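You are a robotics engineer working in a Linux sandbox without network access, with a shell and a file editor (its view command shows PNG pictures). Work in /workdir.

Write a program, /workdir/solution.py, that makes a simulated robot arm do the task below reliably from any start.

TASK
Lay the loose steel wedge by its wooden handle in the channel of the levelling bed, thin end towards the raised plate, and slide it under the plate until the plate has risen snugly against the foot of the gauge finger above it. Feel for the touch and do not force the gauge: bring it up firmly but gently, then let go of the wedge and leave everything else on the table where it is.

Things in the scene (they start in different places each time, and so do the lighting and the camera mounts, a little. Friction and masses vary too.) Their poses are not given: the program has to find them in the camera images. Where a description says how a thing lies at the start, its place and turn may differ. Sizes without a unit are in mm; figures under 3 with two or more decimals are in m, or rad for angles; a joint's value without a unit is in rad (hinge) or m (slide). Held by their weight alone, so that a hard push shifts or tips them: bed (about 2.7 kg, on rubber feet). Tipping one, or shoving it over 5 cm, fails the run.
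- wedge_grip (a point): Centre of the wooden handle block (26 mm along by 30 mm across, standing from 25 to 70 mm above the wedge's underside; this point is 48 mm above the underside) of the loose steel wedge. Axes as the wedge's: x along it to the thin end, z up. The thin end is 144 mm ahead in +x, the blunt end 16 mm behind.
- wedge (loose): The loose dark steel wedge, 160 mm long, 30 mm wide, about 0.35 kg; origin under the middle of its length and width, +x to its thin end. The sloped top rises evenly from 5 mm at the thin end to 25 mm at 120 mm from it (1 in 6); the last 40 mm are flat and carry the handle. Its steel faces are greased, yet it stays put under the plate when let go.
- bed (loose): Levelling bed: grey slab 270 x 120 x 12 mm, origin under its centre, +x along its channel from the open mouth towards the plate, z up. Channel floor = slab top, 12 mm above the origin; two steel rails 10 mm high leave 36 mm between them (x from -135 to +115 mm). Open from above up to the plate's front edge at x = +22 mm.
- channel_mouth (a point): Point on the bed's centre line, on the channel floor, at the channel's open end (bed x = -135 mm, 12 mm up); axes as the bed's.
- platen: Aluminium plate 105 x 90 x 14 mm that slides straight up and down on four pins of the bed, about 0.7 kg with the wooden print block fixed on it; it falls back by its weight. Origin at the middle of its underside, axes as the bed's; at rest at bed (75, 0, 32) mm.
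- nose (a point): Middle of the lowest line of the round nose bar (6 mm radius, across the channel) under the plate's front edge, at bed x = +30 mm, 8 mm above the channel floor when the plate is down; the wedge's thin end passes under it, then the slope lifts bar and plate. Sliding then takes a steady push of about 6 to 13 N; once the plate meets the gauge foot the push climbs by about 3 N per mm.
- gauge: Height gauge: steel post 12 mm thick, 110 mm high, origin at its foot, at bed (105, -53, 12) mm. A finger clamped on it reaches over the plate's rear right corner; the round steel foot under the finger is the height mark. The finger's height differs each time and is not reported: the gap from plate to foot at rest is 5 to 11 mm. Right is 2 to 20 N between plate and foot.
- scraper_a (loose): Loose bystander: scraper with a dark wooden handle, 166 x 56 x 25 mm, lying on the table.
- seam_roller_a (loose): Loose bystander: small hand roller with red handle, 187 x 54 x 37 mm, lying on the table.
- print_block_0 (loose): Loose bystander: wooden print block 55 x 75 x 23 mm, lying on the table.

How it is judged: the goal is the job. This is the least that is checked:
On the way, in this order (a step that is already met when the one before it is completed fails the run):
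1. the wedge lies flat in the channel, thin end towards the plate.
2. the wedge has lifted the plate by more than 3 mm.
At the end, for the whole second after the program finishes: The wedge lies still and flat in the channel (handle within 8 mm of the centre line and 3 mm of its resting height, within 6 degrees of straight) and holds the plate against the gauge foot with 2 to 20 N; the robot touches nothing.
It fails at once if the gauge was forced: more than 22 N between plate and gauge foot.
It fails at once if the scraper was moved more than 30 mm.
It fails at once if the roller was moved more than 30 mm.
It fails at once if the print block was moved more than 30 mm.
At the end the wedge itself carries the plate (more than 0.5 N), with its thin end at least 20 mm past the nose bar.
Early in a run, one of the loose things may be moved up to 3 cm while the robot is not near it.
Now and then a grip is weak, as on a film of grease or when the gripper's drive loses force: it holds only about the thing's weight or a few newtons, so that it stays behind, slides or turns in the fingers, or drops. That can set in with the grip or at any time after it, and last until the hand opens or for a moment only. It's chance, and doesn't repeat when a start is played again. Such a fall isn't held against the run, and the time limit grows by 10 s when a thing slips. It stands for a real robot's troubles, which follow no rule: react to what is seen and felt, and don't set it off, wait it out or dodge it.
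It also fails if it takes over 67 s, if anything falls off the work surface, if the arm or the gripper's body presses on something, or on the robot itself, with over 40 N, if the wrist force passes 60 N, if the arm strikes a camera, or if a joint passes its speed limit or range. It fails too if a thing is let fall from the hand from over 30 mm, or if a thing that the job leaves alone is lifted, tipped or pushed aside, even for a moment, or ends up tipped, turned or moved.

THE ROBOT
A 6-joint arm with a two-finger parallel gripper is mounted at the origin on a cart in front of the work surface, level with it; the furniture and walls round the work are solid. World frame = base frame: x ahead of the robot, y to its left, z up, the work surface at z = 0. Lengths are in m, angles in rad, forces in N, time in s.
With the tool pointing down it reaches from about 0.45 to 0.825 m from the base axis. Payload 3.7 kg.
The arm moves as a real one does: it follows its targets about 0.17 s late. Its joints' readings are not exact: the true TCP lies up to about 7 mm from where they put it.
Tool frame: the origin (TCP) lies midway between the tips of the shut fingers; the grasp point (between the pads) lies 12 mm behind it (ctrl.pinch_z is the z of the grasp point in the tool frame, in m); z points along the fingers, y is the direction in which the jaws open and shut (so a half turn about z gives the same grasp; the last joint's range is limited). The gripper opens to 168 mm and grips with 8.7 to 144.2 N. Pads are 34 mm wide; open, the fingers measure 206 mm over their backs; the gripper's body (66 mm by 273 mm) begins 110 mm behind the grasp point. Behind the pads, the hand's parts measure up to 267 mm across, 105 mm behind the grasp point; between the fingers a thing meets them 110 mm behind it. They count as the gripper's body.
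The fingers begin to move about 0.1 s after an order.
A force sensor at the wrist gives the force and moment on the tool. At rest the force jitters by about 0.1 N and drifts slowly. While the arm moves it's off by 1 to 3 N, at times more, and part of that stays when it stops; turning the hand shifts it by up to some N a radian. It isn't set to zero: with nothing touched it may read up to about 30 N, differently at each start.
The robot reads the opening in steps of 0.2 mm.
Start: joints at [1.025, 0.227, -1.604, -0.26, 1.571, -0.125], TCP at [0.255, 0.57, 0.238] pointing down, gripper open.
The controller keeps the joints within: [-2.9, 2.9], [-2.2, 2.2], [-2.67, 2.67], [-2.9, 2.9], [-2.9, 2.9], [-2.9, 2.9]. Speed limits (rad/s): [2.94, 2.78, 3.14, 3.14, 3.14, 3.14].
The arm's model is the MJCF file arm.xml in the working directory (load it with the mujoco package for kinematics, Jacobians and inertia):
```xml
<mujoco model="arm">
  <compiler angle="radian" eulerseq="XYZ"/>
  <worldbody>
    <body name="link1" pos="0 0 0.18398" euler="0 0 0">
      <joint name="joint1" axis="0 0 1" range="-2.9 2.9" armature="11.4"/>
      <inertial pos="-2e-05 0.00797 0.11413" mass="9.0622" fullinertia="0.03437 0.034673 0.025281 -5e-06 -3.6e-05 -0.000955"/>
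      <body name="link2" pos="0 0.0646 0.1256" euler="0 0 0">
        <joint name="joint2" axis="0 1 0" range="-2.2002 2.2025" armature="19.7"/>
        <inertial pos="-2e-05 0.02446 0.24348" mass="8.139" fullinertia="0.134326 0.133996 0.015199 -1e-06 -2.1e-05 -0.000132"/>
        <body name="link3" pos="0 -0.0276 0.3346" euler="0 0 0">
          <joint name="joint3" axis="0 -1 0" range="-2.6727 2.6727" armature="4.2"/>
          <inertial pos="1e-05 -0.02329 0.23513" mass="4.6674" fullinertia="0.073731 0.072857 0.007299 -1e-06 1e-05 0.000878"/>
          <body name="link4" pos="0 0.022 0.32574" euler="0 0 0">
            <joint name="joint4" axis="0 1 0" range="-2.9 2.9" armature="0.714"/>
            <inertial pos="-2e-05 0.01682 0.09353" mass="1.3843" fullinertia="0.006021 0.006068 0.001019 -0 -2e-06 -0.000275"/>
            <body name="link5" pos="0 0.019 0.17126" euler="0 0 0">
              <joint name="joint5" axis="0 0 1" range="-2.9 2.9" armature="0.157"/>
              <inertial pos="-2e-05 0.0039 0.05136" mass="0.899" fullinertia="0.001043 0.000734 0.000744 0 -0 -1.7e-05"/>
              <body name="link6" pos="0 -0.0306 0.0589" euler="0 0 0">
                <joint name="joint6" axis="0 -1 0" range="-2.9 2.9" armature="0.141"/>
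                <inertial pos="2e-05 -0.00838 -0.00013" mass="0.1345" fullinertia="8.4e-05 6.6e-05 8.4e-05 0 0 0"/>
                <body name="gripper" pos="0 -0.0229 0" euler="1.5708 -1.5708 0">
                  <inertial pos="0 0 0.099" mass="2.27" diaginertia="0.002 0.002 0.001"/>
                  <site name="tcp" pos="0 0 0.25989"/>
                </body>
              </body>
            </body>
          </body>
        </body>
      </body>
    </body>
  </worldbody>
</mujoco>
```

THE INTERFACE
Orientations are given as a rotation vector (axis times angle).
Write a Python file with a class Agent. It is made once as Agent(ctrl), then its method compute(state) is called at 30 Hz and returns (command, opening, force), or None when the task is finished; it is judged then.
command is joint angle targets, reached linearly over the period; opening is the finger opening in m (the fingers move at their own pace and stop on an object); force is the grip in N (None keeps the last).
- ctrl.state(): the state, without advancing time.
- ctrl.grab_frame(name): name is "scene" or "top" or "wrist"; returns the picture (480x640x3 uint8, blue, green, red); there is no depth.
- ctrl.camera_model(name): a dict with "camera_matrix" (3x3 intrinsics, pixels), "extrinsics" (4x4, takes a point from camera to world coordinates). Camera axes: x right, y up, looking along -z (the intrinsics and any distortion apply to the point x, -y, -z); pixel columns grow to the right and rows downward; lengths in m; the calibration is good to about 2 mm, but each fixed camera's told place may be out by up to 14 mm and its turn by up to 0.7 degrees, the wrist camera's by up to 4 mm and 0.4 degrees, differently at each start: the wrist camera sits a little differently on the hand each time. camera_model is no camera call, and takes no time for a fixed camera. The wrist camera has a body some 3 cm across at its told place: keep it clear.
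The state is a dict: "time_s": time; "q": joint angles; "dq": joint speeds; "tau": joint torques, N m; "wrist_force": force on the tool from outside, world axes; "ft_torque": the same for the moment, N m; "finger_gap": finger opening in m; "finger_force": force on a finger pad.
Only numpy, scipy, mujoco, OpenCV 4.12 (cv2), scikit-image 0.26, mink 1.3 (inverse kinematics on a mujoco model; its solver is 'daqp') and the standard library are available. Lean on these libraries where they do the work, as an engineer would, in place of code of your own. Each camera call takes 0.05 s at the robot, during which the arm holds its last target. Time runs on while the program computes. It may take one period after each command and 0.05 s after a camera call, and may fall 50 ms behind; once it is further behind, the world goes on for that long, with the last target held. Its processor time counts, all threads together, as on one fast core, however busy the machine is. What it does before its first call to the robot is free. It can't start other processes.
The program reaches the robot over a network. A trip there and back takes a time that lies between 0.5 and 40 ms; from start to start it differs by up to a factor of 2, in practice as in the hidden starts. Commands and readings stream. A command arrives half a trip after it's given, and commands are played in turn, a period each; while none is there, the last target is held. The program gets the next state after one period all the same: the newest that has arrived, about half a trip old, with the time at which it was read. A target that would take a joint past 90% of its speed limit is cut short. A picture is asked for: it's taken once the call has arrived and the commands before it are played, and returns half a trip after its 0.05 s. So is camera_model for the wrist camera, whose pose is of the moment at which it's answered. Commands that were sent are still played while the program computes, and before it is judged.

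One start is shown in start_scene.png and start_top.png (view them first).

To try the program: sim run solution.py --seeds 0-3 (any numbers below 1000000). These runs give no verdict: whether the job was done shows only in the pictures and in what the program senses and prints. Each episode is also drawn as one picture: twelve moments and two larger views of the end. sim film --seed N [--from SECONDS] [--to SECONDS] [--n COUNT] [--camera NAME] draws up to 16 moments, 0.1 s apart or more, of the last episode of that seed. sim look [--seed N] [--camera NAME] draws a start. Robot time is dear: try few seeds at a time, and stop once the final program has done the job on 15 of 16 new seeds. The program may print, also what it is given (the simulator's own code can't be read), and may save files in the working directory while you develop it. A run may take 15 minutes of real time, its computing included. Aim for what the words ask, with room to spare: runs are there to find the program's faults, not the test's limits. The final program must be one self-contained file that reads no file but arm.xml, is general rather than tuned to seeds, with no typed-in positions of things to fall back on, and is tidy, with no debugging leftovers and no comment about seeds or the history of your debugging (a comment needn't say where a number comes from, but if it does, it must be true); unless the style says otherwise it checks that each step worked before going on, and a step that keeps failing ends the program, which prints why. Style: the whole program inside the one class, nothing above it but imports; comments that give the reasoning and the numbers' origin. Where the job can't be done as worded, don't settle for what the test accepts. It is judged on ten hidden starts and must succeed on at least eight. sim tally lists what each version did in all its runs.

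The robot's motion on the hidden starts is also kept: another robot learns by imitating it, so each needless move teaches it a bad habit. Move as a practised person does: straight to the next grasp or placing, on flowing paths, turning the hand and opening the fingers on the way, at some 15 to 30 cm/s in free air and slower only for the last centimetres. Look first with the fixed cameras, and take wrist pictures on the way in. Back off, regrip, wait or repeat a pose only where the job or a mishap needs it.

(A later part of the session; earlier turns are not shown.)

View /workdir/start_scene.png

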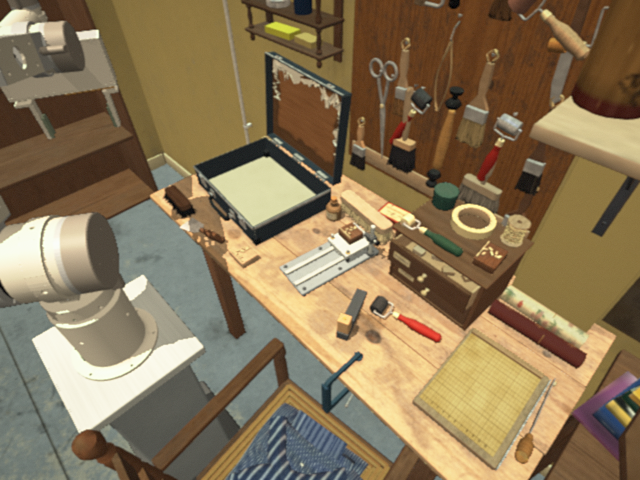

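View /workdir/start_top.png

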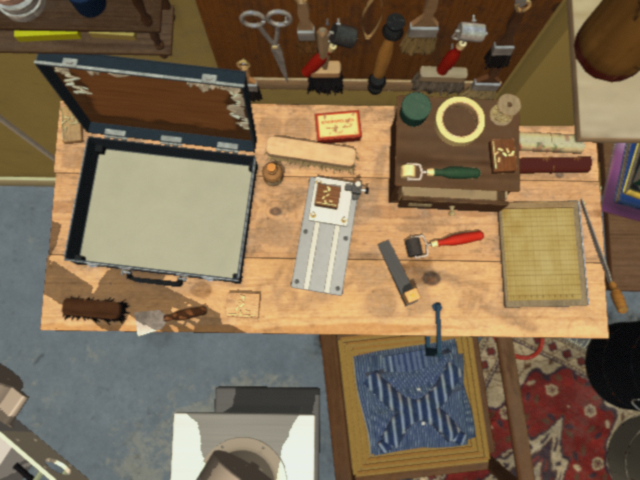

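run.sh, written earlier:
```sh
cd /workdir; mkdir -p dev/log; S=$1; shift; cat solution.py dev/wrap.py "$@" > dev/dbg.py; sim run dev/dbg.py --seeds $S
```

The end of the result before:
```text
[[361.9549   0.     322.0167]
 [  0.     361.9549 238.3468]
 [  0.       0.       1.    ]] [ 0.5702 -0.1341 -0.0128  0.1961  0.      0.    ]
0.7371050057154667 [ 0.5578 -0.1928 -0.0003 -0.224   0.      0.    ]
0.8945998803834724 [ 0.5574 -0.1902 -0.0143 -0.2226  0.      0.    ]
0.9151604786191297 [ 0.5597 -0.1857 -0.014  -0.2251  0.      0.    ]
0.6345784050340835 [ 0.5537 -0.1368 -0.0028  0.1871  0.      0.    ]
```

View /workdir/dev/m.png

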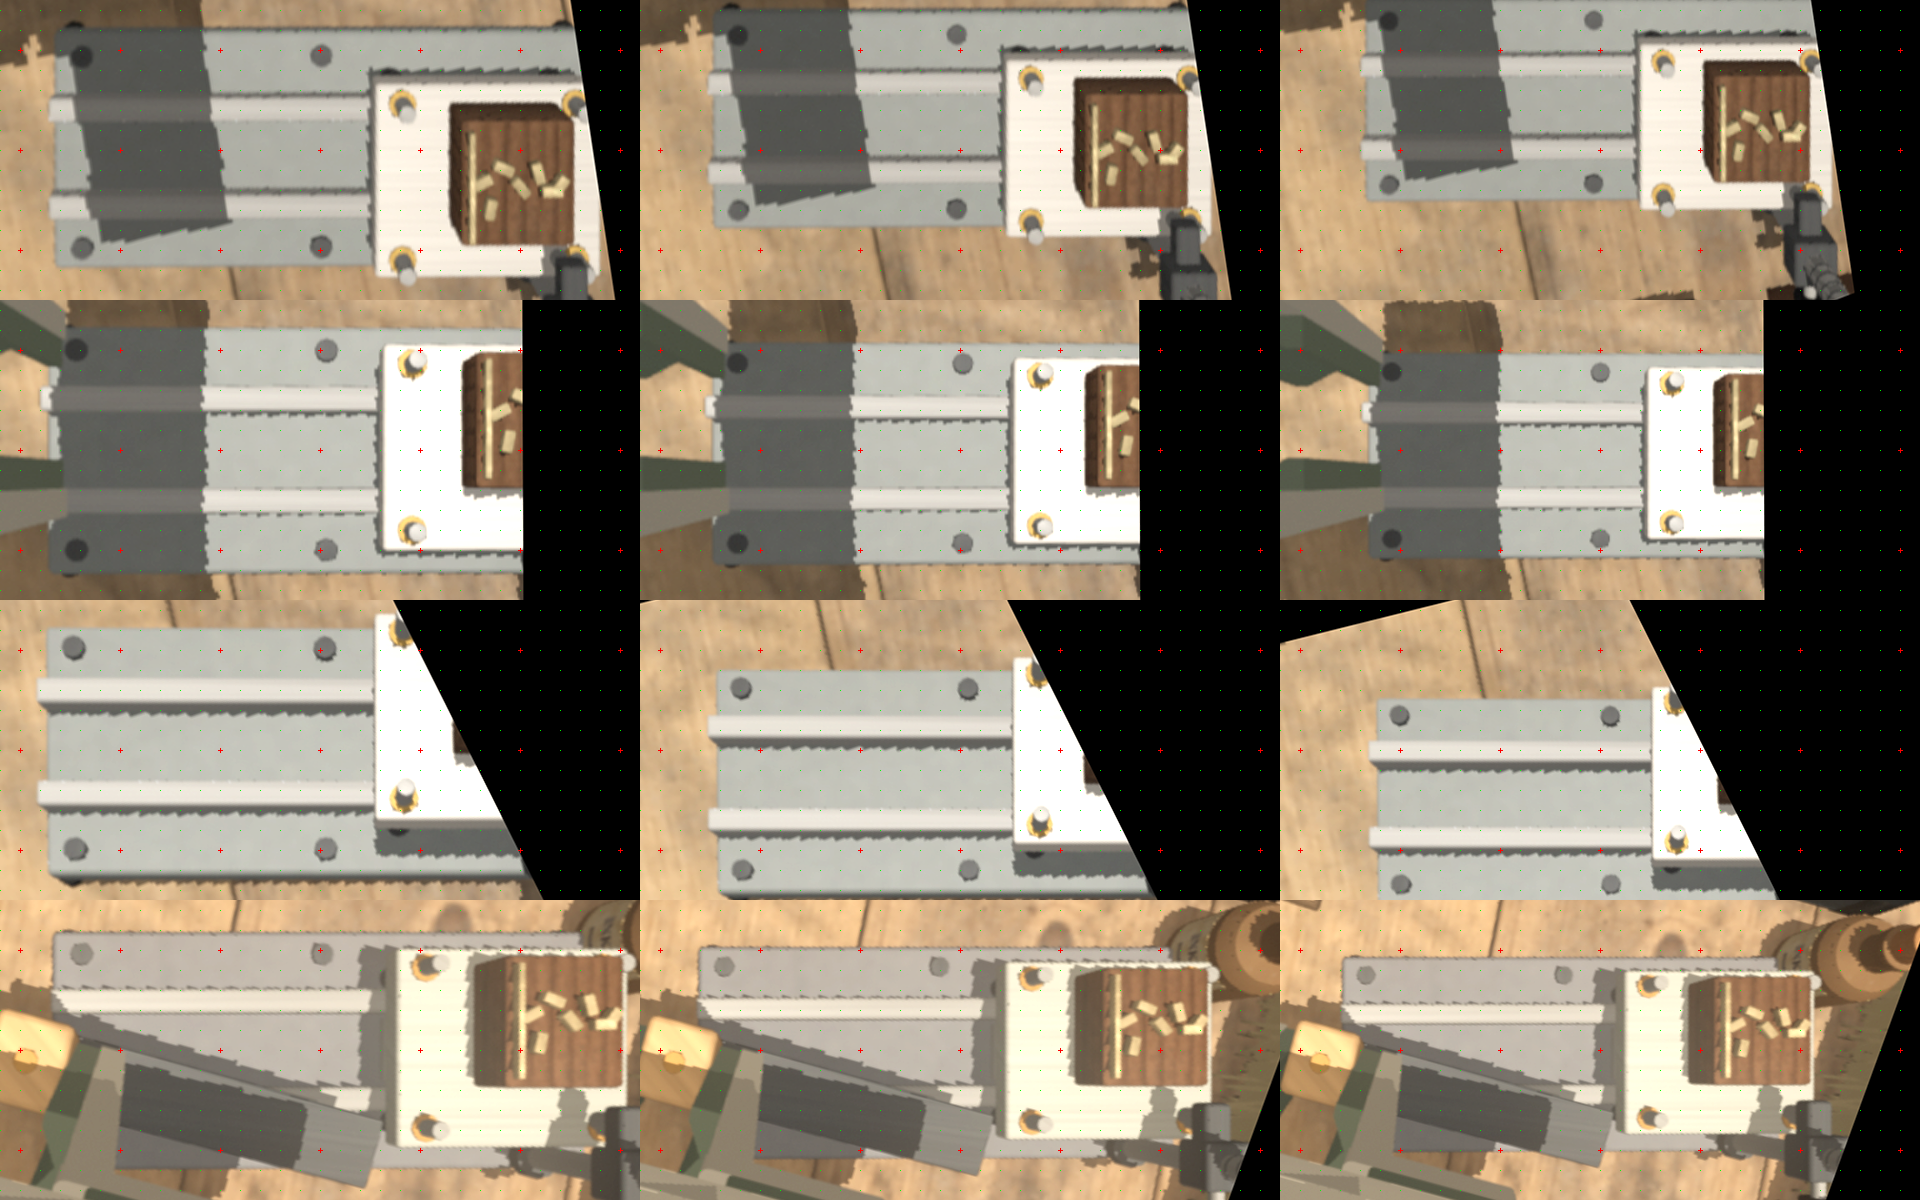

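```bash
cd /workdir; python - <<'E'
s=open('solution.py').read()
a=s.index('    def outline(')
s=s[:a]+'''    def outline(self, view, shape, pose):
        """Visible points on the parts' outlines, their outward normals, and the step in
        (greyness, lightness) from what is behind each to its own part."""
        frame = self.frame(pose)
        labels = view.on_bed.copy()
        rows = []
        for label, (corners, _) in enumerate(shape, 2):
            pixels = self.project(view, self.apply(frame, corners))
            self.paint(labels, pixels, label)
            hull = cv2.convexHull(pixels.astype(np.float32), returnPoints=False).ravel()
            for a, b in zip(hull, np.roll(hull, -1)):
                du, dv = pixels[b] - pixels[a]
                length = np.hypot(du, dv)
                count = int(min(length / 2, 2.5 * np.sqrt(length)))   # long edges must not outvote short ones
                points = np.linspace(corners[a], corners[b], count + 2)[1:-1]
                rows.append(np.hstack([points, np.tile((dv / length, -du / length, label), (count, 1))]))
        rows = np.vstack(rows)
        points, normals, own = rows[:, :3], rows[:, 3:5], rows[:, 5].astype(int)
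        labels[view.hidden > 0] = 255
        beside = (self.project(view, self.apply(frame, points)) + 2 * normals).astype(np.float32)
        behind = cv2.remap(labels, beside[None], None, cv2.INTER_NEAREST, borderValue=255)[0]
        looks = np.array([self.TABLE, self.SLAB] + [look for _, look in shape])
        step = looks[own] - looks[np.minimum(behind, own)]
        shown = step.any(1)
        return points[shown], normals[shown], step[shown]

    @staticmethod
    def edges(view, pixels, normals, step, reach, table):
        """Offset along each normal of the edge of the expected kind, and how clear it is (0 to 1)."""
        def sample(image, offsets):
            lines = (pixels[:, None] + offsets[..., None] * normals[:, None]).astype(np.float32)
            return cv2.remap(image, lines, None, cv2.INTER_LINEAR, borderMode=cv2.BORDER_REPLICATE)

        by_grey = step[:, :1] != 0     # steel on steel shows only in lightness
        offsets = np.arange(-reach - 1, reach + 1.1, 0.25)
        grey = sample(view.grey, offsets).clip(0.8 * table)    # or the red roller would outshine all
        profile = np.where(by_grey, grey, np.log(sample(view.light, offsets)))
        fall = (profile[:, :-8] - profile[:, 8:]) / np.where(by_grey, step[:, :1], step[:, 1:])
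        rough = offsets[4:-4][fall.argmax(1)]

        # Greyness is a ratio, so blur drags its edge into the darker side. Adding up the
        # inner side's share of the light across the edge places it without that bias.
        across = rough[:, None] + np.linspace(-2, 2, 17)
        grey, light = sample(view.grey, across), sample(view.light, across)
        mix = np.where(by_grey, (grey - grey[:, -1:]) * light, light - light[:, -1:])
        inner = np.clip(mix / (mix[:, :1] + 1e-6), 0, 1)
        return rough + 4.25 * (inner.mean(1) - 0.5), np.clip(2 * fall.max(1), 0, 1) * (grey[:, -1] > 0.7 * table)

    def fit(self, view, shape, pose, depth):
        """Pull the shape's outline onto the picture's edges: (share of it confirmed, pose).

        Close up (`depth`) the height is fitted too, which takes out the arm's height error.
        """
        height, pose = pose[2], pose.copy()
        table = self.table_level(view, pose)
        free = [0, 1, 2, 3] if depth else [0, 1, 3]
        for reach in (8, 5, 3, 2) if depth else (5, 3, 2):
            points, normals, step = self.outline(view, shape, pose)
            if len(points) < 15:
                return 0.0, pose
            pixels = self.project(view, self.apply(self.frame(pose), points))
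            offsets, clear = self.edges(view, pixels, normals, step, reach, table)

            def misses(values):
                pose[free] = values
                return ((self.project(view, self.apply(self.frame(pose), points)) - pixels) * normals).sum(1) - offsets

            # A 4 mm change of height costs as much as four points one pixel off.
            best = least_squares(lambda values: np.r_[clear * misses(values), [(pose[2] - height) / 0.004] * 4],
                                 pose[free], loss="soft_l1", f_scale=reach / 6, x_scale="jac", max_nfev=10)
            miss = misses(best.x)
        return np.mean(clear * (abs(miss) < 1.2)), pose
'''
s=s.replace('''    # Greyness (least over greatest colour channel) hardly changes in shadow. Typical levels,
    # read from the cameras' pictures:
    TABLE, WOOD, STEEL = 0.55, 0.45, 0.87
''','''    # How the materials look, read from the cameras' pictures: greyness (least over greatest colour
    # channel, which hardly changes in shadow) and, for the metals, log lightness against the slab.
    TABLE, WOOD = (0.55, 0.0), (0.45, 0.0)
    SLAB, PLATE, DARK_STEEL = (0.87, 0.0), (0.87, 0.4), (0.87, -0.5)
''')
a=s.index('        self.wedge_shape =');b=s.index('        self.strokes = []')
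s=s[:a]+'''        self.wedge_shape = [(blade, self.DARK_STEEL),
                            (self.box((-13, 13), (-15, 15), (25, 70)), self.WOOD)]
        screw = np.array([(5.5 * np.cos(a), 5.5 * np.sin(a), 13) for a in np.arange(8) * np.pi / 4])
        self.bed_shape = [(self.box((-135, 135), (-60, 60), (2, 12)), self.SLAB),
                          *(((screw + (x, y, 0)) / 1000, self.DARK_STEEL) for x in (-122, 0) for y in (-49, 49)),
                          (self.box((22.5, 127.5), (-45, 45), (45, 46)), self.PLATE),
                          (self.box((58, 108), (-18, 42), (46, 69)), self.WOOD)]

'''+s[b:]
s=s.replace("hidden=np.zeros(green.shape, np.uint8), eye","hidden=np.zeros(green.shape, np.uint8), on_bed=np.zeros(green.shape, np.uint8),\n            eye")
s=s.replace("if levels.any() else self.TABLE","if levels.any() else self.TABLE[0]").replace("""(_, level) in zip(parts, shape):
                self.paint(drawing, pixels - low, level)
            inside = drawing > self.TABLE""","""(_, look) in zip(parts, shape):
                self.paint(drawing, pixels - low, look[0])
            inside = drawing > 0.7""")
open('solution.py','w').write(s)
E
cat > dev/t7.py <<'E'
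from t4 import *
A=Agent(C(0));A.state=D['st']
log,pics,sc=pickle.load(open('dev/p1.pkl','rb'))
mount=np.linalg.inv(fk(pics[3][4]['q']))@pics[3][1]['extrinsics'];K=pics[3][1]['camera_matrix']
def wv(I,E,H,gap):
    v=A.view(I,K,E);pad=500*gap;v.hand=H
    f=np.vstack([A.box((-18,18),(pad-2,pad+16),(-12,0)),A.box((-19,19),(pad-2,pad+28),(100,110))])
    A.hide(v,[(p,None) for p in(f,f*(1,-1,1),A.box((-33,33),(-137,137),(108,160)))],H);return v
J=[]
for i,(I,M,a,b,c) in enumerate(pics):
    q=a['q']+.37*(b['q']-a['q']);v=wv(I,fk(q)@mount,A.hand(q),a['finger_gap'])
    if i<5: J.append((I,v,A.bed_shape,np.array([.575,-.189,0,-.22,0,0])))
    if i>3: J.append((I,v,A.wedge_shape,np.array([.449,-.496,0,.63,0,0])))
L,V,F=pickle.load(open('dev/log/0001.pkl','rb'));mt=np.linalg.inv(A.hand(V[3][3]['q']))@V[3][2]
for i in (2,3,4):
    I,_,E,st=V[i];v=wv(I,E,E@np.linalg.inv(mt),st['finger_gap'])
    if i==4: A.hide(v,A.wedge_shape,v.hand@L[-1]['held'])
    if i!=3: J.append((I,v,A.bed_shape,np.array([.551,-.116,0,.196,0,0])))
    if i!=4: J.append((I,v,A.wedge_shape,np.array([.477,-.381,0,4.017,0,0])))
T=[]
for I,v,sh,p in J:
    t=time.time();q,p=A.locate(v,sh,p,.06,(-4,0,4),True);t=time.time()-t
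    print(len(sh),'%.2f %.3f'%(q,t),p[:4])
    if len(sh)>2:
        pts,n,st=A.outline(v,sh,p);px=A.project(v,A.apply(A.frame(p),pts));o,c=A.edges(v,px,n,st,3,A.table_level(v,p))
        Z=cv2.resize(I,None,fx=2,fy=2,interpolation=2);draw(A,v,sh,p,Z,2);c=px.mean(0)*2;T.append(cv2.getRectSubPix(Z,(640,640),tuple(c)))
T+=[T[0]*0]*2
cv2.imwrite('dev/m.png',np.vstack([np.hstack([T[i] for i in r]) for r in((0,1,3),(4,5,6))]))
E
OMP_NUM_THREADS=1 python dev/t7.py
```

View /workdir/dev/m.png

```text
7 0.82 0.026 [ 0.558  -0.1966 -0.0098 -0.2209]
7 0.87 0.024 [ 0.5589 -0.194  -0.008  -0.2228]
7 0.89 0.023 [ 0.5593 -0.1923 -0.0077 -0.2224]
7 0.90 0.023 [ 0.56   -0.1911 -0.0071 -0.2231]
7 0.80 0.022 [ 0.5622 -0.1908 -0.0042 -0.2232]
2 0.85 0.016 [ 0.4454 -0.486  -0.009   0.6363]
2 0.84 0.015 [ 0.4475 -0.484  -0.0058  0.635 ]
2 0.78 0.013 [ 0.4479 -0.4832 -0.0067  0.6313]
2 0.76 0.015 [ 0.4476 -0.4833 -0.0086  0.6308]
2 0.75 0.015 [ 0.4478 -0.4836 -0.008   0.632 ]
7 0.73 0.024 [ 0.5558 -0.1316 -0.007   0.1871]
2 0.67 0.016 [ 0.4804 -0.4006 -0.008   4.0032]
2 0.89 0.014 [ 0.4851 -0.4074 -0.0096  3.9962]
7 0.66 0.022 [ 0.5564 -0.1361 -0.0088  0.189 ]
```

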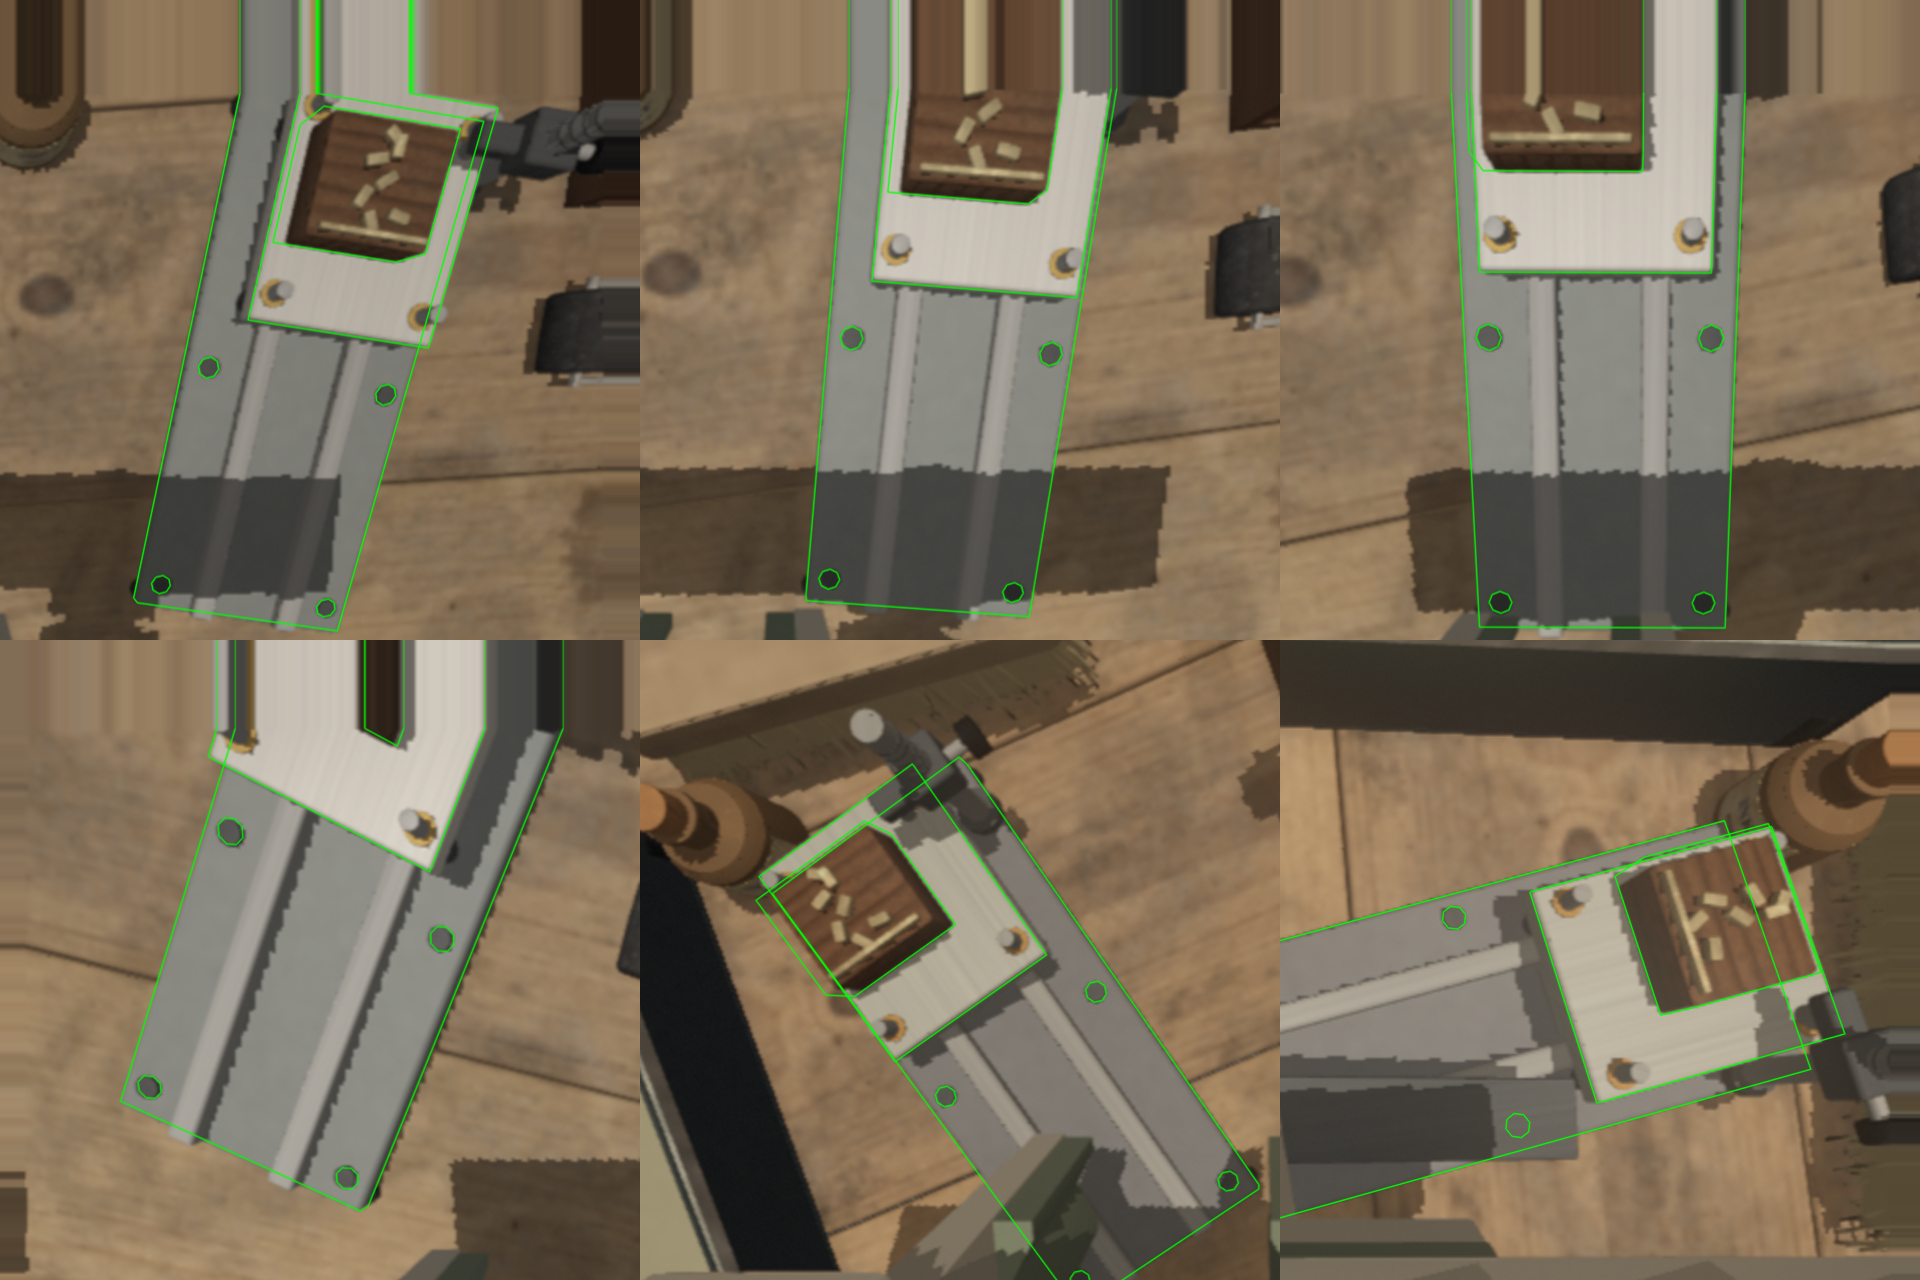

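```bash
cd /workdir; python - <<'E'
s=open('solution.py').read()
s=s.replace("(-18, 42), (46, 69)","(-18, 38), (46, 69)")
s=s.replace('''    GRIP_Z = 0.055 ''','''    # Forces from the task's description, N.
    WEDGE_WEIGHT, PLATE_WEIGHT = 3.4, 6.9
    GAUGE_FORCE = 10.5    # aimed at: near the middle of the 2 to 20 N asked for

    GRIP_Z = 0.055 ''')
s=s.replace('''    SLIDE_GRIP = 40.0     # N; holds the push, yet lets the plate press the blade flat
''','')
s=s.replace('''        self.script = self.job()''','''        self.held = None      # the wedge's frame in the hand's, while it is held
        self.script = self.job()''')
a=s.index('    def job(');b=s.index('    def survey(')
s=s[:a]+'''    def job(self):
        self.q = self.state["q"].copy()
        self.target = self.pose_of(self.hand())
        self.survey()
        for attempt in range(4):
            try:
                if attempt:
                    yield from self.look_again()
                yield from self.reach()
                yield from self.grasp()
                if not self.in_channel(self.wedge):
                    yield from self.lift()
                    yield from self.carry()
                    yield from self.lay()
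                yield from self.slide()
                yield from self.finish()
                return
            except self.Mishap as what:
                print(f"Mishap: {what}")
                yield from self.put_down()
        raise self.GiveUp("four attempts went wrong")

'''+s[b:]
a=s.index('    def reach(');b=s.index('    # ------------------------------------------------------------------ planning')
s=s[:a]+'''    def reach(self):
        """Swing over to the wedge and come down round its handle, correcting the aim on the way."""
        hold = self.choose_grasp()
        hover = self.hand_on_wedge(hold, back=0.10)
        # A straight line may pass nearer the base than the arm's 0.45 m: bow it outwards.
        half_way = (self.goal()[:2] + hover[:2]) / 2
        least = min(0.47, np.hypot(*hover[:2]), np.hypot(*self.goal()[:2]))
        self.move(hover, self.time_to(hover), half_way * max(0.0, least / np.hypot(*half_way) - 1))
        yield from self.play(leaving=0.55)

        expected = self.wedge
        self.see_wedge(self.wrist_view(), 0.07, range(-25, 26, 5))
        if not self.chest_placed:
            # Up to about 15 mm of the difference is the top camera's error, which the chest shares.
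            self.chest[:3] += np.clip(self.wedge[:3] - expected[:3], -0.015, 0.015)
            self.bed[2] = self.chest[2]
            self.chest_placed = True
        hold = self.choose_grasp()
        hover = self.hand_on_wedge(hold, back=0.10)
        self.move(hover, self.time_to(hover))
        yield from self.play(leaving=0.8)
        self.move(self.hand_on_wedge(hold), 1.5)
        yield from self.play(leaving=0.95)

        view = self.wrist_view()
        self.see_wedge(view, 0.02, (-3, 0, 3))
        self.way_out = self.find_way_out(view)
        # The closing fingers nudge the wedge by the camera's error (4 mm): aim so that any
        # nudge is away from a close neighbour.
        pick = self.hand_on_wedge(hold)
        jaws = self.frame(pick)[:2, 1]
        pick[:2] += jaws * np.clip(jaws @ self.way_out, -0.003, 0.003)
        self.move(pick, 0.45)
        yield from self.play(leaving=0.1)

    def grasp(self):
        """Close on the handle and see how the wedge sits in the hand."""
        if self.in_channel(self.wedge):
            # It will not be lifted, so the sensor is zeroed now, while the hand is empty.
            yield from self.wait(0.5)
            self.tare, self.tared_weight = self.wrench(), 0.0
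        self.opening, self.grip = 0.0, self.CARRY_GRIP
        gaps = []
        while len(gaps) < 10 or gaps[-3] - gaps[-1] > 0.0003:
            yield self.command()
            gaps.append(self.state["finger_gap"])
        self.width = gaps[-1]
        if not 0.023 < self.width < 0.033:
            raise self.Mishap("the fingers did not close on the 26 x 30 mm handle")
        view = self.wrist_view()
        self.see_wedge(view, 0.012, (-2, 0, 2))
        self.held = np.linalg.inv(view.hand) @ self.frame(self.wedge)

    def lift(self):
        """Draw the wedge clear of its neighbours, raise it and see that it came along."""
        if self.way_out.any():
            self.move(self.goal() + np.r_[self.way_out, 0.0005, 0, 0, 0], 0.55)
            yield from self.play(leaving=0.2)
        # A wedge picked up askew is levelled as it rises.
        raised = self.frame([*self.pose_of(self.frame(self.goal()) @ self.held)[:2], self.bed[2] + self.CARRY_Z,
                             self.wedge[3], 0, 0])
        self.move(self.hand_pose(raised @ np.linalg.inv(self.held)), 0.8)
        yield from self.play(leaving=0.3)
        self.check_hold(self.wrist_view())

    def carry(self):
        """Take the wedge over the channel, turning it on the way, and down to just above the rails."""
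        over = self.hand_over_bed(self.held, self.LAY_X, self.CARRY_Z)
        self.move(over, self.time_to(over, speed=0.25), self.carry_bow(over))
        yield from self.play(leaving=0.4)
        self.see_bed(0.06, range(-15, 16, 3))
        self.move(self.hand_over_bed(self.held, self.LAY_X, self.CARRY_Z), 0.6)
        yield from self.play(leaving=0.3)
        # A second picture, with the sideways motion all but over, gives the last millimetre:
        # the rails leave only 3 mm each side.
        self.move(self.hand_over_bed(self.held, self.LAY_X, self.FLOOR + 0.03), 0.7)
        yield from self.play(leaving=0.3)
        self.see_bed(0.012, (0,))
        self.move(self.hand_over_bed(self.held, self.LAY_X, self.FLOOR + 0.017), 0.6)
        yield from self.play(leaving=0.2)

    def lay(self):
        """Lower the wedge between the rails until the floor takes its weight."""
        # The arm is stiff (some 25 N per mm) and 0.2 s late, so the last millimetres are slow.
        yield from self.touch_down(lambda height: np.interp(height - self.FLOOR, (0.003, 0.006), (0.004, 0.012)))
        if not self.in_channel(self.pose_of(self.hand() @ self.held)):
            raise self.Mishap("the wedge did not come to rest on the channel's floor")

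    def slide(self):
        """Push the wedge along the channel until the plate presses on the gauge.

        The push that the plate causes is proportional to the load on the wedge. While the plate
        rises freely that load is its weight, which calibrates the push whatever the friction.
        """
        # A light grip lets the plate seat the wedge flat. One on the handle's sides must be
        # firmer, as it pushes by friction alone.
        self.grip = 12.0 if abs(self.held[1, 0]) > 0.7 else 40.0
        if self.tip_x() > self.NOSE_X + 0.004:
            # Taken up again under the plate: the calibration needs a run-up.
            for _ in range(int((self.tip_x() - self.NOSE_X) / 0.02 / self.DT)):
                yield self.glide(-0.02)

        # No touch is possible yet, with 6 mm spared for the cameras' error.
        pushes = []
        while self.tip_x() < self.FIRST_TOUCH_X - 0.006:
            yield self.glide(np.interp(self.tip_x(), (0.04, 0.068), (0.028, 0.01)))
            if self.push() > 17:
                raise self.Mishap("the wedge jammed before the plate could have reached the gauge")
            if self.tip_x() > self.NOSE_X + 0.008:
                pushes.append(self.push())
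        low, steady, high = np.percentile(pushes, (10, 50, 90))
        if steady < 2.5 or low < 0.5 * high:
            raise self.Mishap("the wedge is not lifting the plate steadily")

        # At 10 mm/s the arm's lag adds about 4 N to the push once the touch is felt; from there it creeps.
        snug = steady * (1 + self.GAUGE_FORCE / self.PLATE_WEIGHT)
        free_x = self.tip_x()
        while (push := np.median(pushes[-3:])) < snug:
            touching = push > steady + 1.2
            if not touching:
                free_x = self.tip_x()
            if max(pushes[-6:]) < 0.6 * steady or free_x > self.LAST_TOUCH_X + 0.008:
                raise self.Mishap("the wedge has stopped following the hand")
            if self.tip_x() > free_x + 0.005:     # the climb takes about 3 mm
                raise self.Mishap("the push does not climb as it should against the gauge")
            yield self.glide(0.0025 if touching else 0.01)
            pushes.append(self.push())
        print(f"The plate is against the gauge: the push climbed from {steady:.1f} to {push:.1f} N.")

    def finish(self):
        """Let go, and see that the wedge stays where it was driven."""
        driven = self.pose_of(self.hand() @ self.held)
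        yield from self.let_go()
        self.see_wedge(self.wrist_view(), 0.012, (0,))
        if np.linalg.norm(self.wedge[:2] - driven[:2]) > 0.008:
            raise self.Mishap("the wedge is not where it was let go")

    # ------------------------------------------------------------------ mishaps

    def put_down(self):
        """Stop, set the wedge down if it is still in the fingers, and withdraw the open hand."""
        self.strokes = []
        if self.held is not None and not self.in_channel(self.pose_of(self.hand() @ self.held)):
            yield from self.wait(0.4)
            if self.state["finger_gap"] > 0.015:
                self.grip = 20.0      # light enough for a drooping wedge to level itself as it lands
                yield from self.touch_down(lambda height: 0.015)
        yield from self.let_go()

    def look_again(self):
        """Find the wedge from above the place where the hand last had it."""
        for height in (0.17, 0.26):
            look = np.r_[self.wedge[:2], height, self.goal()[3], 0, 0]
            look[:2] *= max(1.0, 0.46 / np.hypot(*look[:2]))
            self.move(look, self.time_to(look))
            yield from self.play()
            try:
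                return self.see_wedge(self.wrist_view(), 0.12, range(0, 360, 8), fallen=True)
            except self.Mishap:
                continue
        raise self.GiveUp("the wedge is not to be seen standing on its underside")

    # ------------------------------------------------------------------ touch

    def touch_down(self, speed_at):
        """Lower the wedge, at a speed that depends on its height, until something carries it."""
        readings = [self.wrench()]
        while (height := (self.hand() @ self.held)[2, 3] - self.bed[2]) > -0.003:
            # The median of the last half second follows the sensor's drift but not a contact.
            self.tare, self.tared_weight = np.median(readings[-15:], axis=0), self.WEDGE_WEIGHT
            if self.felt()[2] > 2.5 or self.wrench()[2] - readings[0][2] > 8:
                break
            self.target[2] -= speed_at(height) * self.DT
            yield self.command()
            readings.append(self.wrench())
        self.strokes = []
        self.target[2] = self.hand()[2, 3]

    def let_go(self):
        """Take the push off, open the fingers and back away along them."""
        self.target = self.hand_pose(self.hand())
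        if self.held is not None:
            self.wedge, self.held = self.pose_of(self.hand() @ self.held), None
        self.opening, self.grip = self.OPENING, self.CARRY_GRIP
        for _ in range(30):
            yield self.command()
            if self.state["finger_gap"] > 0.036:
                break
        self.move(self.shifted(self.target, (0, 0, 0.06)), 0.7)
        yield from self.wait(0.7)

    def glide(self, speed):
        """A command that advances along the channel and gives way in every other direction."""
        self.check_fingers()
        # Bearing down with 2.5 N keeps the heel on the floor. Moments under 0.15 N m are
        # within the sensor's error. With the arm's stiffness the gains settle in about 0.5 s.
        excess = self.felt() - (0, 0, self.tared_weight + 2.5, 0, 0, 0)
        velocity = np.r_[speed, np.clip(0.0001 * excess[1:3], -0.004, 0.004)]
        spin = np.clip(0.02 * (excess[3:] - excess[3:].clip(-0.15, 0.15)), -0.02, 0.02)
        axes = self.frame(self.bed)[:3, :3]
        frame = self.frame(self.target)
        frame[:3, 3] += (axes @ velocity + np.cross(axes @ spin, self.hand()[:3, 3] - self.balance_point())) * self.DT
        frame[:3, :3] = Rotation.from_rotvec(axes @ spin * self.DT).as_matrix() @ frame[:3, :3]
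        self.target = self.hand_pose(frame)
        return self.command()

    def wrench(self):
        return np.r_[self.state["wrist_force"], self.state["ft_torque"]]

    def felt(self):
        """Force, and moment about the wedge's balance point, since the tare and in the bed's axes."""
        force, moment = np.split(self.wrench() - self.tare, 2)
        sensor = self.apply(self.hand(), (0, 0, 0.26 + self.ctrl.pinch_z))    # the flange, from arm.xml
        moment = moment + np.cross(sensor - self.balance_point(), force)
        return (np.array([force, moment]) @ self.frame(self.bed)[:3, :3]).ravel()

    def push(self):
        """The push due to the plate: the whole, less the floor's friction under the wedge and the hand."""
        force = self.felt()
        # 0.27 is the friction measured while sliding short of the plate.
        return -force[0] - 0.27 * (force[2] - self.tared_weight + self.WEDGE_WEIGHT)

    def balance_point(self):
        """The point of the held wedge's underside below its centre of mass."""
        return self.apply(self.hand() @ self.held, (0.045, 0, 0))

    def tip_x(self):
        """How far along the bed the held wedge's thin end is."""
        return self.apply(np.linalg.inv(self.frame(self.bed)) @ self.hand() @ self.held, (self.TIP, 0, 0))[0]

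    def in_channel(self, wedge):
        """Whether the wedge lies between the rails (not 10 mm up on them), thin end forwards."""
        ends = self.apply(np.linalg.inv(self.frame(self.bed)) @ self.frame(wedge), [(0, 0, 0), (self.TIP, 0, 0)])
        return -0.17 < ends[0, 0] < ends[1, 0] and (abs(ends[:, 1:] - (0, self.FLOOR)) < 0.006).all()

    def check_fingers(self):
        if self.held is not None and abs(self.state["finger_gap"] - self.width) > 0.003:
            raise self.Mishap("the wedge has slipped in the fingers")

'''+s[b:]
s=s.replace('''        self.chest = self.spot_chest(top, middle)
''','''        self.chest, self.chest_placed = self.spot_chest(top, middle), False
''')
s=s.replace('''"""The hand's pose on the handle.''','''"""The hand's frame in the wedge's.''')
s=s.replace('''abs(lean) + 40 * higher + 0.1 * abs(pick[3] - self.goal()[3])
            options.append((cost, pick, laid))''','''abs(lean) + 40 * higher + 0.6 * (turn == 0)
            # A turn costs little during a long reach, and much on the spot.
            turning = np.linalg.norm(pick[3:] - self.goal()[3:]) / (1 + 10 * np.hypot(*(pick - self.goal())[:2]))
            options.append((cost + turning, hold, pick, laid))''')
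s=s.replace("for cost, pick, laid in sorted","for cost, hold, pick, laid in sorted").replace("best_cost, best = cost, pick","best_cost, best = cost, hold")
s=s.replace('''    def hand_over_bed(''','''    def hand_on_wedge(self, hold, back=0.0):
        """The hand's pose for the grasp, or `back` from it along the fingers."""
        return self.shifted(self.hand_pose(self.frame(self.wedge) @ hold), (0, 0, back))

    def hand_over_bed(''')
s=s.replace('''        while any(stroke.seconds - stroke.age > leaving for stroke in self.strokes):
            yield self.command()
''','''        forces = [self.state["wrist_force"]]
        while any(stroke.seconds - stroke.age > leaving for stroke in self.strokes):
            yield self.command()
            self.check_fingers()
            forces.append(self.state["wrist_force"])
            if np.linalg.norm(forces[-1] - np.median(forces[-12:], axis=0)) > 14:    # twice what motion causes
                self.target = self.hand_pose(self.hand())
                raise self.Mishap("the hand bumped into something")

    def wait(self, seconds):
        for _ in range(round(seconds / self.DT)):
            yield self.command()
''')
s=s.replace("& (view.hidden == 0)\n","& (view.hidden == 0) & (view.on_bed == 0)\n").replace("< (0.085, 0.020))","< (0.086, 0.021))")
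s=s.replace('''    def spot_wedge(''','''    def see_wedge(self, view, reach, turns, fallen=False):
        """Update the wedge's pose from a wrist picture."""
        self.mark_bed(view)
        if fallen:
            # It may lie anywhere about, on the table or on the bed, level or leaning.
            start = np.r_[self.wedge[:2], self.bed[2] + self.FLOOR, self.wedge[3], 0, 0]
            guesses = [pose for _, pose in self.matches(view, self.wedge_shape, start, reach, turns)[:6]]
        else:
            guesses = [self.matches(view, self.wedge_shape, self.wedge, reach, turns)[0][1]]
        quality, pose = max((self.fit(view, self.wedge_shape, guess, depth=True) for guess in guesses),
                            key=lambda item: item[0])
        if quality < 0.4:
            raise self.Mishap("the wedge is not where it was expected")
        self.wedge = pose

    def see_bed(self, reach, turns):
        """Update the bed's pose, and the wedge's in the hand, from one wrist picture."""
        view = self.wrist_view()
        gripper = view.hidden.copy()
        self.hide(view, self.wedge_shape, view.hand @ self.held)
        quality, pose = self.locate(view, self.bed_shape, self.bed, reach, turns, depth=True)
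        if quality < 0.4:
            raise self.Mishap("the bed is not where it was expected")
        self.bed, view.hidden = pose, gripper
        self.check_hold(view)

    def check_hold(self, view):
        """See whether the wedge still sits in the hand as it did, and allow for a small slip."""
        self.mark_bed(view)
        expected = self.pose_of(view.hand @ self.held)
        quality, pose = self.fit(view, self.wedge_shape, expected, depth=True)
        print('   hold', round(quality, 2), (1000 * (pose - expected)[:4]).round(1))

    def mark_bed(self, view):
        """Note where the slab is the background, and that the plate hides what is under it."""
        bed = self.frame(self.bed)
        self.paint(view.on_bed, self.project(view, self.apply(bed, self.bed_shape[0][0])), 1)
        self.hide(view, [(self.box((22, 128), (-45, 45), (32, 57)), None)], bed)

    def spot_wedge(''')
s=s.replace('''        found = []
        for turn in np.radians(turns):''','''        # On the slab, wood stands out instead, and the blade only by being darker than what is round it.
        wood = (steel < 0) * view.on_bed.astype(np.float32)
        if view.on_bed.any():
            darker = cv2.morphologyEx(np.log(view.light), cv2.MORPH_BLACKHAT, np.ones((int(0.05 * per_metre),) * 2))
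            steel = np.where((steel > 0) & (view.on_bed > 0), np.clip(darker - 0.3, -0.3, 0.3), steel)
        found = []
        for turn in np.radians(turns):''')
s=s.replace('''            window = cv2.warpAffine(steel, np.c_[scale * np.eye(2), pad - low], tuple(size + 2 * pad))
            _, score, _, at = cv2.minMaxLoc(cv2.matchTemplate(window, template, cv2.TM_CCORR))
''','''            wooden = ((drawing > 0) & ~inside).astype(np.float32)
            crop = np.c_[scale * np.eye(2), pad - low], tuple(size + 2 * pad)
            scores = cv2.matchTemplate(cv2.warpAffine(steel, *crop), template, cv2.TM_CCORR)
            if wood.any():
                scores += cv2.matchTemplate(cv2.warpAffine(wood, *crop), 0.7 * wooden / wooden.sum(), cv2.TM_CCORR)
            _, score, _, at = cv2.minMaxLoc(scores)
''')
open('solution.py','w').write(s)
E
cat > dev/repush.py <<'E'

_B2 = Agent
class Agent(_B2):
    # development only: after letting go, push again with one finger to measure the load really left
    def finish(s):
        s.target = s.hand_pose(s.hand()); s.opening = .036; s.grip = 70.
        yield from s.wait(0.8)
        s.tare, s.tared_weight = s.wrench(), 0.0
        if abs(s.held[1, 0]) < 0.7:
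            s.opening = 0; s.grip = 30; yield from s.wait(0.5)
        s.check_fingers = lambda: None
        x0 = None
        for _ in range(260):
            p = -s.felt()[0]
            if p > s.last + 4: break
            if p < 2 and s.opening:
                s.target[:3] += s.frame(s.bed)[:3, 0] * .003 * s.DT; yield s.command()
            else: yield s.glide(.003)
        yield from super().finish()
    def slide(s):
        yield from super().slide(); s.last = -s.felt()[0]
E
sed -i "s/'release','repush'/'finish'/; s/tare=\[l\['tare'\] for l in S if l\['tare'\] is not None\]\[-1\]/tare=[l['tare'] for l in S if l['tare'] is not None and l['ph']!='finish'][-1]/; s/np.degrees(W\[:,3:\])/np.degrees(W[:,3:]).clip(-3,3)/" dev/show.py
OMP_NUM_THREADS=1 python dev/t4.py | cut -d']' -f3- | awk '{printf "%s: %s | ", NR-1, $0} NR%3==0{print ""}'; rm dev/m.png dev/m2.png; bash dev/run.sh 0-2 dev/repush.py; python dev/show.py -3 -2 -1
```

View /workdir/dev/m.png

View /workdir/dev/m2.png

```text
seed 0: stopped at 0.18 s: the program stopped with an error, or used up its computing time (0.18 s)
  peaks (forces smoothed over 0.04 s; joint_speed as a share of its limit): {'wrist_N': 0.02, 'joint_speed': 0.0}
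  printed:
    Traceback (most recent call last):
      File "/workdir/dev/dbg.py", line 840, in compute
        r = super().compute(st)
      File "/workdir/dev/dbg.py", line 78, in compute
        return next(self.script, None)
      File "/workdir/dev/dbg.py", line 93, in job
        yield from self.reach()
      File "/workdir/dev/dbg.py", line 122, in reach
        hold = self.choose_grasp()
      File "/workdir/dev/dbg.py", line 834, in choose_grasp
        p = super().choose_grasp(*a, **k); h = s.pose_of(np.linalg.inv(s.frame(s.wedge)) @ s.frame(p))
                                                                                           ~~~~~~~^^^
      File "/workdir/dev/dbg.py", line 546, in frame
        frame[:3, :3] = Rotation.from_euler("ZYX", pose[3:]).as_matrix()
                        ~~~~~~~~~~~~~~~~~~~^^^^^^^^^^^^^^^^^
      File "scipy/spatial/transform/_rotation.pyx", line 1428, in scipy.spatial.transform._rotation.Rotation.from_euler
      File "scipy/spatial/transform/_rotation.pyx", line 541, in scipy.spatial.transform._rotation._format_angles
    ValueError: Expected `angles` to be at most 2-dimensional with width equal to number of axes specified, got (1, 4) for shape
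    0.00  
    log 2181883373
seed 1: stopped at 0.16 s: the program stopped with an error, or used up its computing time (0.16 s)
  peaks (forces smoothed over 0.04 s; joint_speed as a share of its limit): {'wrist_N': 0.02, 'joint_speed': 0.0}
  printed:
    Traceback (most recent call last):
      File "/workdir/dev/dbg.py", line 840, in compute
        r = super().compute(st)
      File "/workdir/dev/dbg.py", line 78, in compute
        return next(self.script, None)
      File "/workdir/dev/dbg.py", line 93, in job
        yield from self.reach()
      File "/workdir/dev/dbg.py", line 122, in reach
        hold = self.choose_grasp()
      File "/workdir/dev/dbg.py", line 834, in choose_grasp
        p = super().choose_grasp(*a, **k); h = s.pose_of(np.linalg.inv(s.frame(s.wedge)) @ s.frame(p))
                                                                                           ~~~~~~~^^^
      File "/workdir/dev/dbg.py", line 546, in frame
        frame[:3, :3] = Rotation.from_euler("ZYX", pose[3:]).as_matrix()
                        ~~~~~~~~~~~~~~~~~~~^^^^^^^^^^^^^^^^^
      File "scipy/spatial/transform/_rotation.pyx", line 1428, in scipy.spatial.transform._rotation.Rotation.from_euler
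      File "scipy/spatial/transform/_rotation.pyx", line 541, in scipy.spatial.transform._rotation._format_angles
    ValueError: Expected `angles` to be at most 2-dimensional with width equal to number of axes specified, got (1, 4) for shape
    0.00  
    log 2181883144
seed 2: stopped at 0.16 s: the program stopped with an error, or used up its computing time (0.16 s)
  peaks (forces smoothed over 0.04 s; joint_speed as a share of its limit): {'wrist_N': 0.02, 'joint_speed': 0.0}
  printed:
    Traceback (most recent call last):
      File "/workdir/dev/dbg.py", line 840, in compute
        r = super().compute(st)
      File "/workdir/dev/dbg.py", line 78, in compute
        return next(self.script, None)
      File "/workdir/dev/dbg.py", line 93, in job
        yield from self.reach()
      File "/workdir/dev/dbg.py", line 122, in reach
        hold = self.choose_grasp()
      File "/workdir/dev/dbg.py", line 834, in choose_grasp
        p = super().choose_grasp(*a, **k); h = s.pose_of(np.linalg.inv(s.frame(s.wedge)) @ s.frame(p))
                                                                                           ~~~~~~~^^^
      File "/workdir/dev/dbg.py", line 546, in frame
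        frame[:3, :3] = Rotation.from_euler("ZYX", pose[3:]).as_matrix()
                        ~~~~~~~~~~~~~~~~~~~^^^^^^^^^^^^^^^^^
      File "scipy/spatial/transform/_rotation.pyx", line 1428, in scipy.spatial.transform._rotation.Rotation.from_euler
      File "scipy/spatial/transform/_rotation.pyx", line 541, in scipy.spatial.transform._rotation._format_angles
    ValueError: Expected `angles` to be at most 2-dimensional with width equal to number of axes specified, got (1, 4) for shape
    0.00  
    log 2181885436
3 run
Traceback (most recent call last):
  File "/workdir/dev/t4.py", line 19, in <module>
    hold=A.pose_of(np.linalg.inv(A.frame(A.wedge))@A.frame(p));A.held=np.linalg.inv(A.frame(hold));A.target=p+[0,0,.065,0,0,0]
                                                   ~~~~~~~^^^
  File "/workdir/solution.py", line 546, in frame
    frame[:3, :3] = Rotation.from_euler("ZYX", pose[3:]).as_matrix()
                    ~~~~~~~~~~~~~~~~~~~^^^^^^^^^^^^^^^^^
  File "scipy/spatial/transform/_rotation.pyx", line 1428, in scipy.spatial.transform._rotation.Rotation.from_euler
  File "scipy/spatial/transform/_rotation.pyx", line 541, in scipy.spatial.transform._rotation._format_angles
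ValueError: Expected `angles` to be at most 2-dimensional with width equal to number of axes specified, got (1, 4) for shape
Traceback (most recent call last):
  File "/workdir/dev/show.py", line 24, in <module>
    rows+=[rows[0]*0]*(-len(rows)%3)
           ~~~~^^^
IndexError: list index out of range
```

```text
The path /workdir/dev/m.png does not exist. Please provide a valid path.
```

```text
The path /workdir/dev/m2.png does not exist. Please provide a valid path.
```

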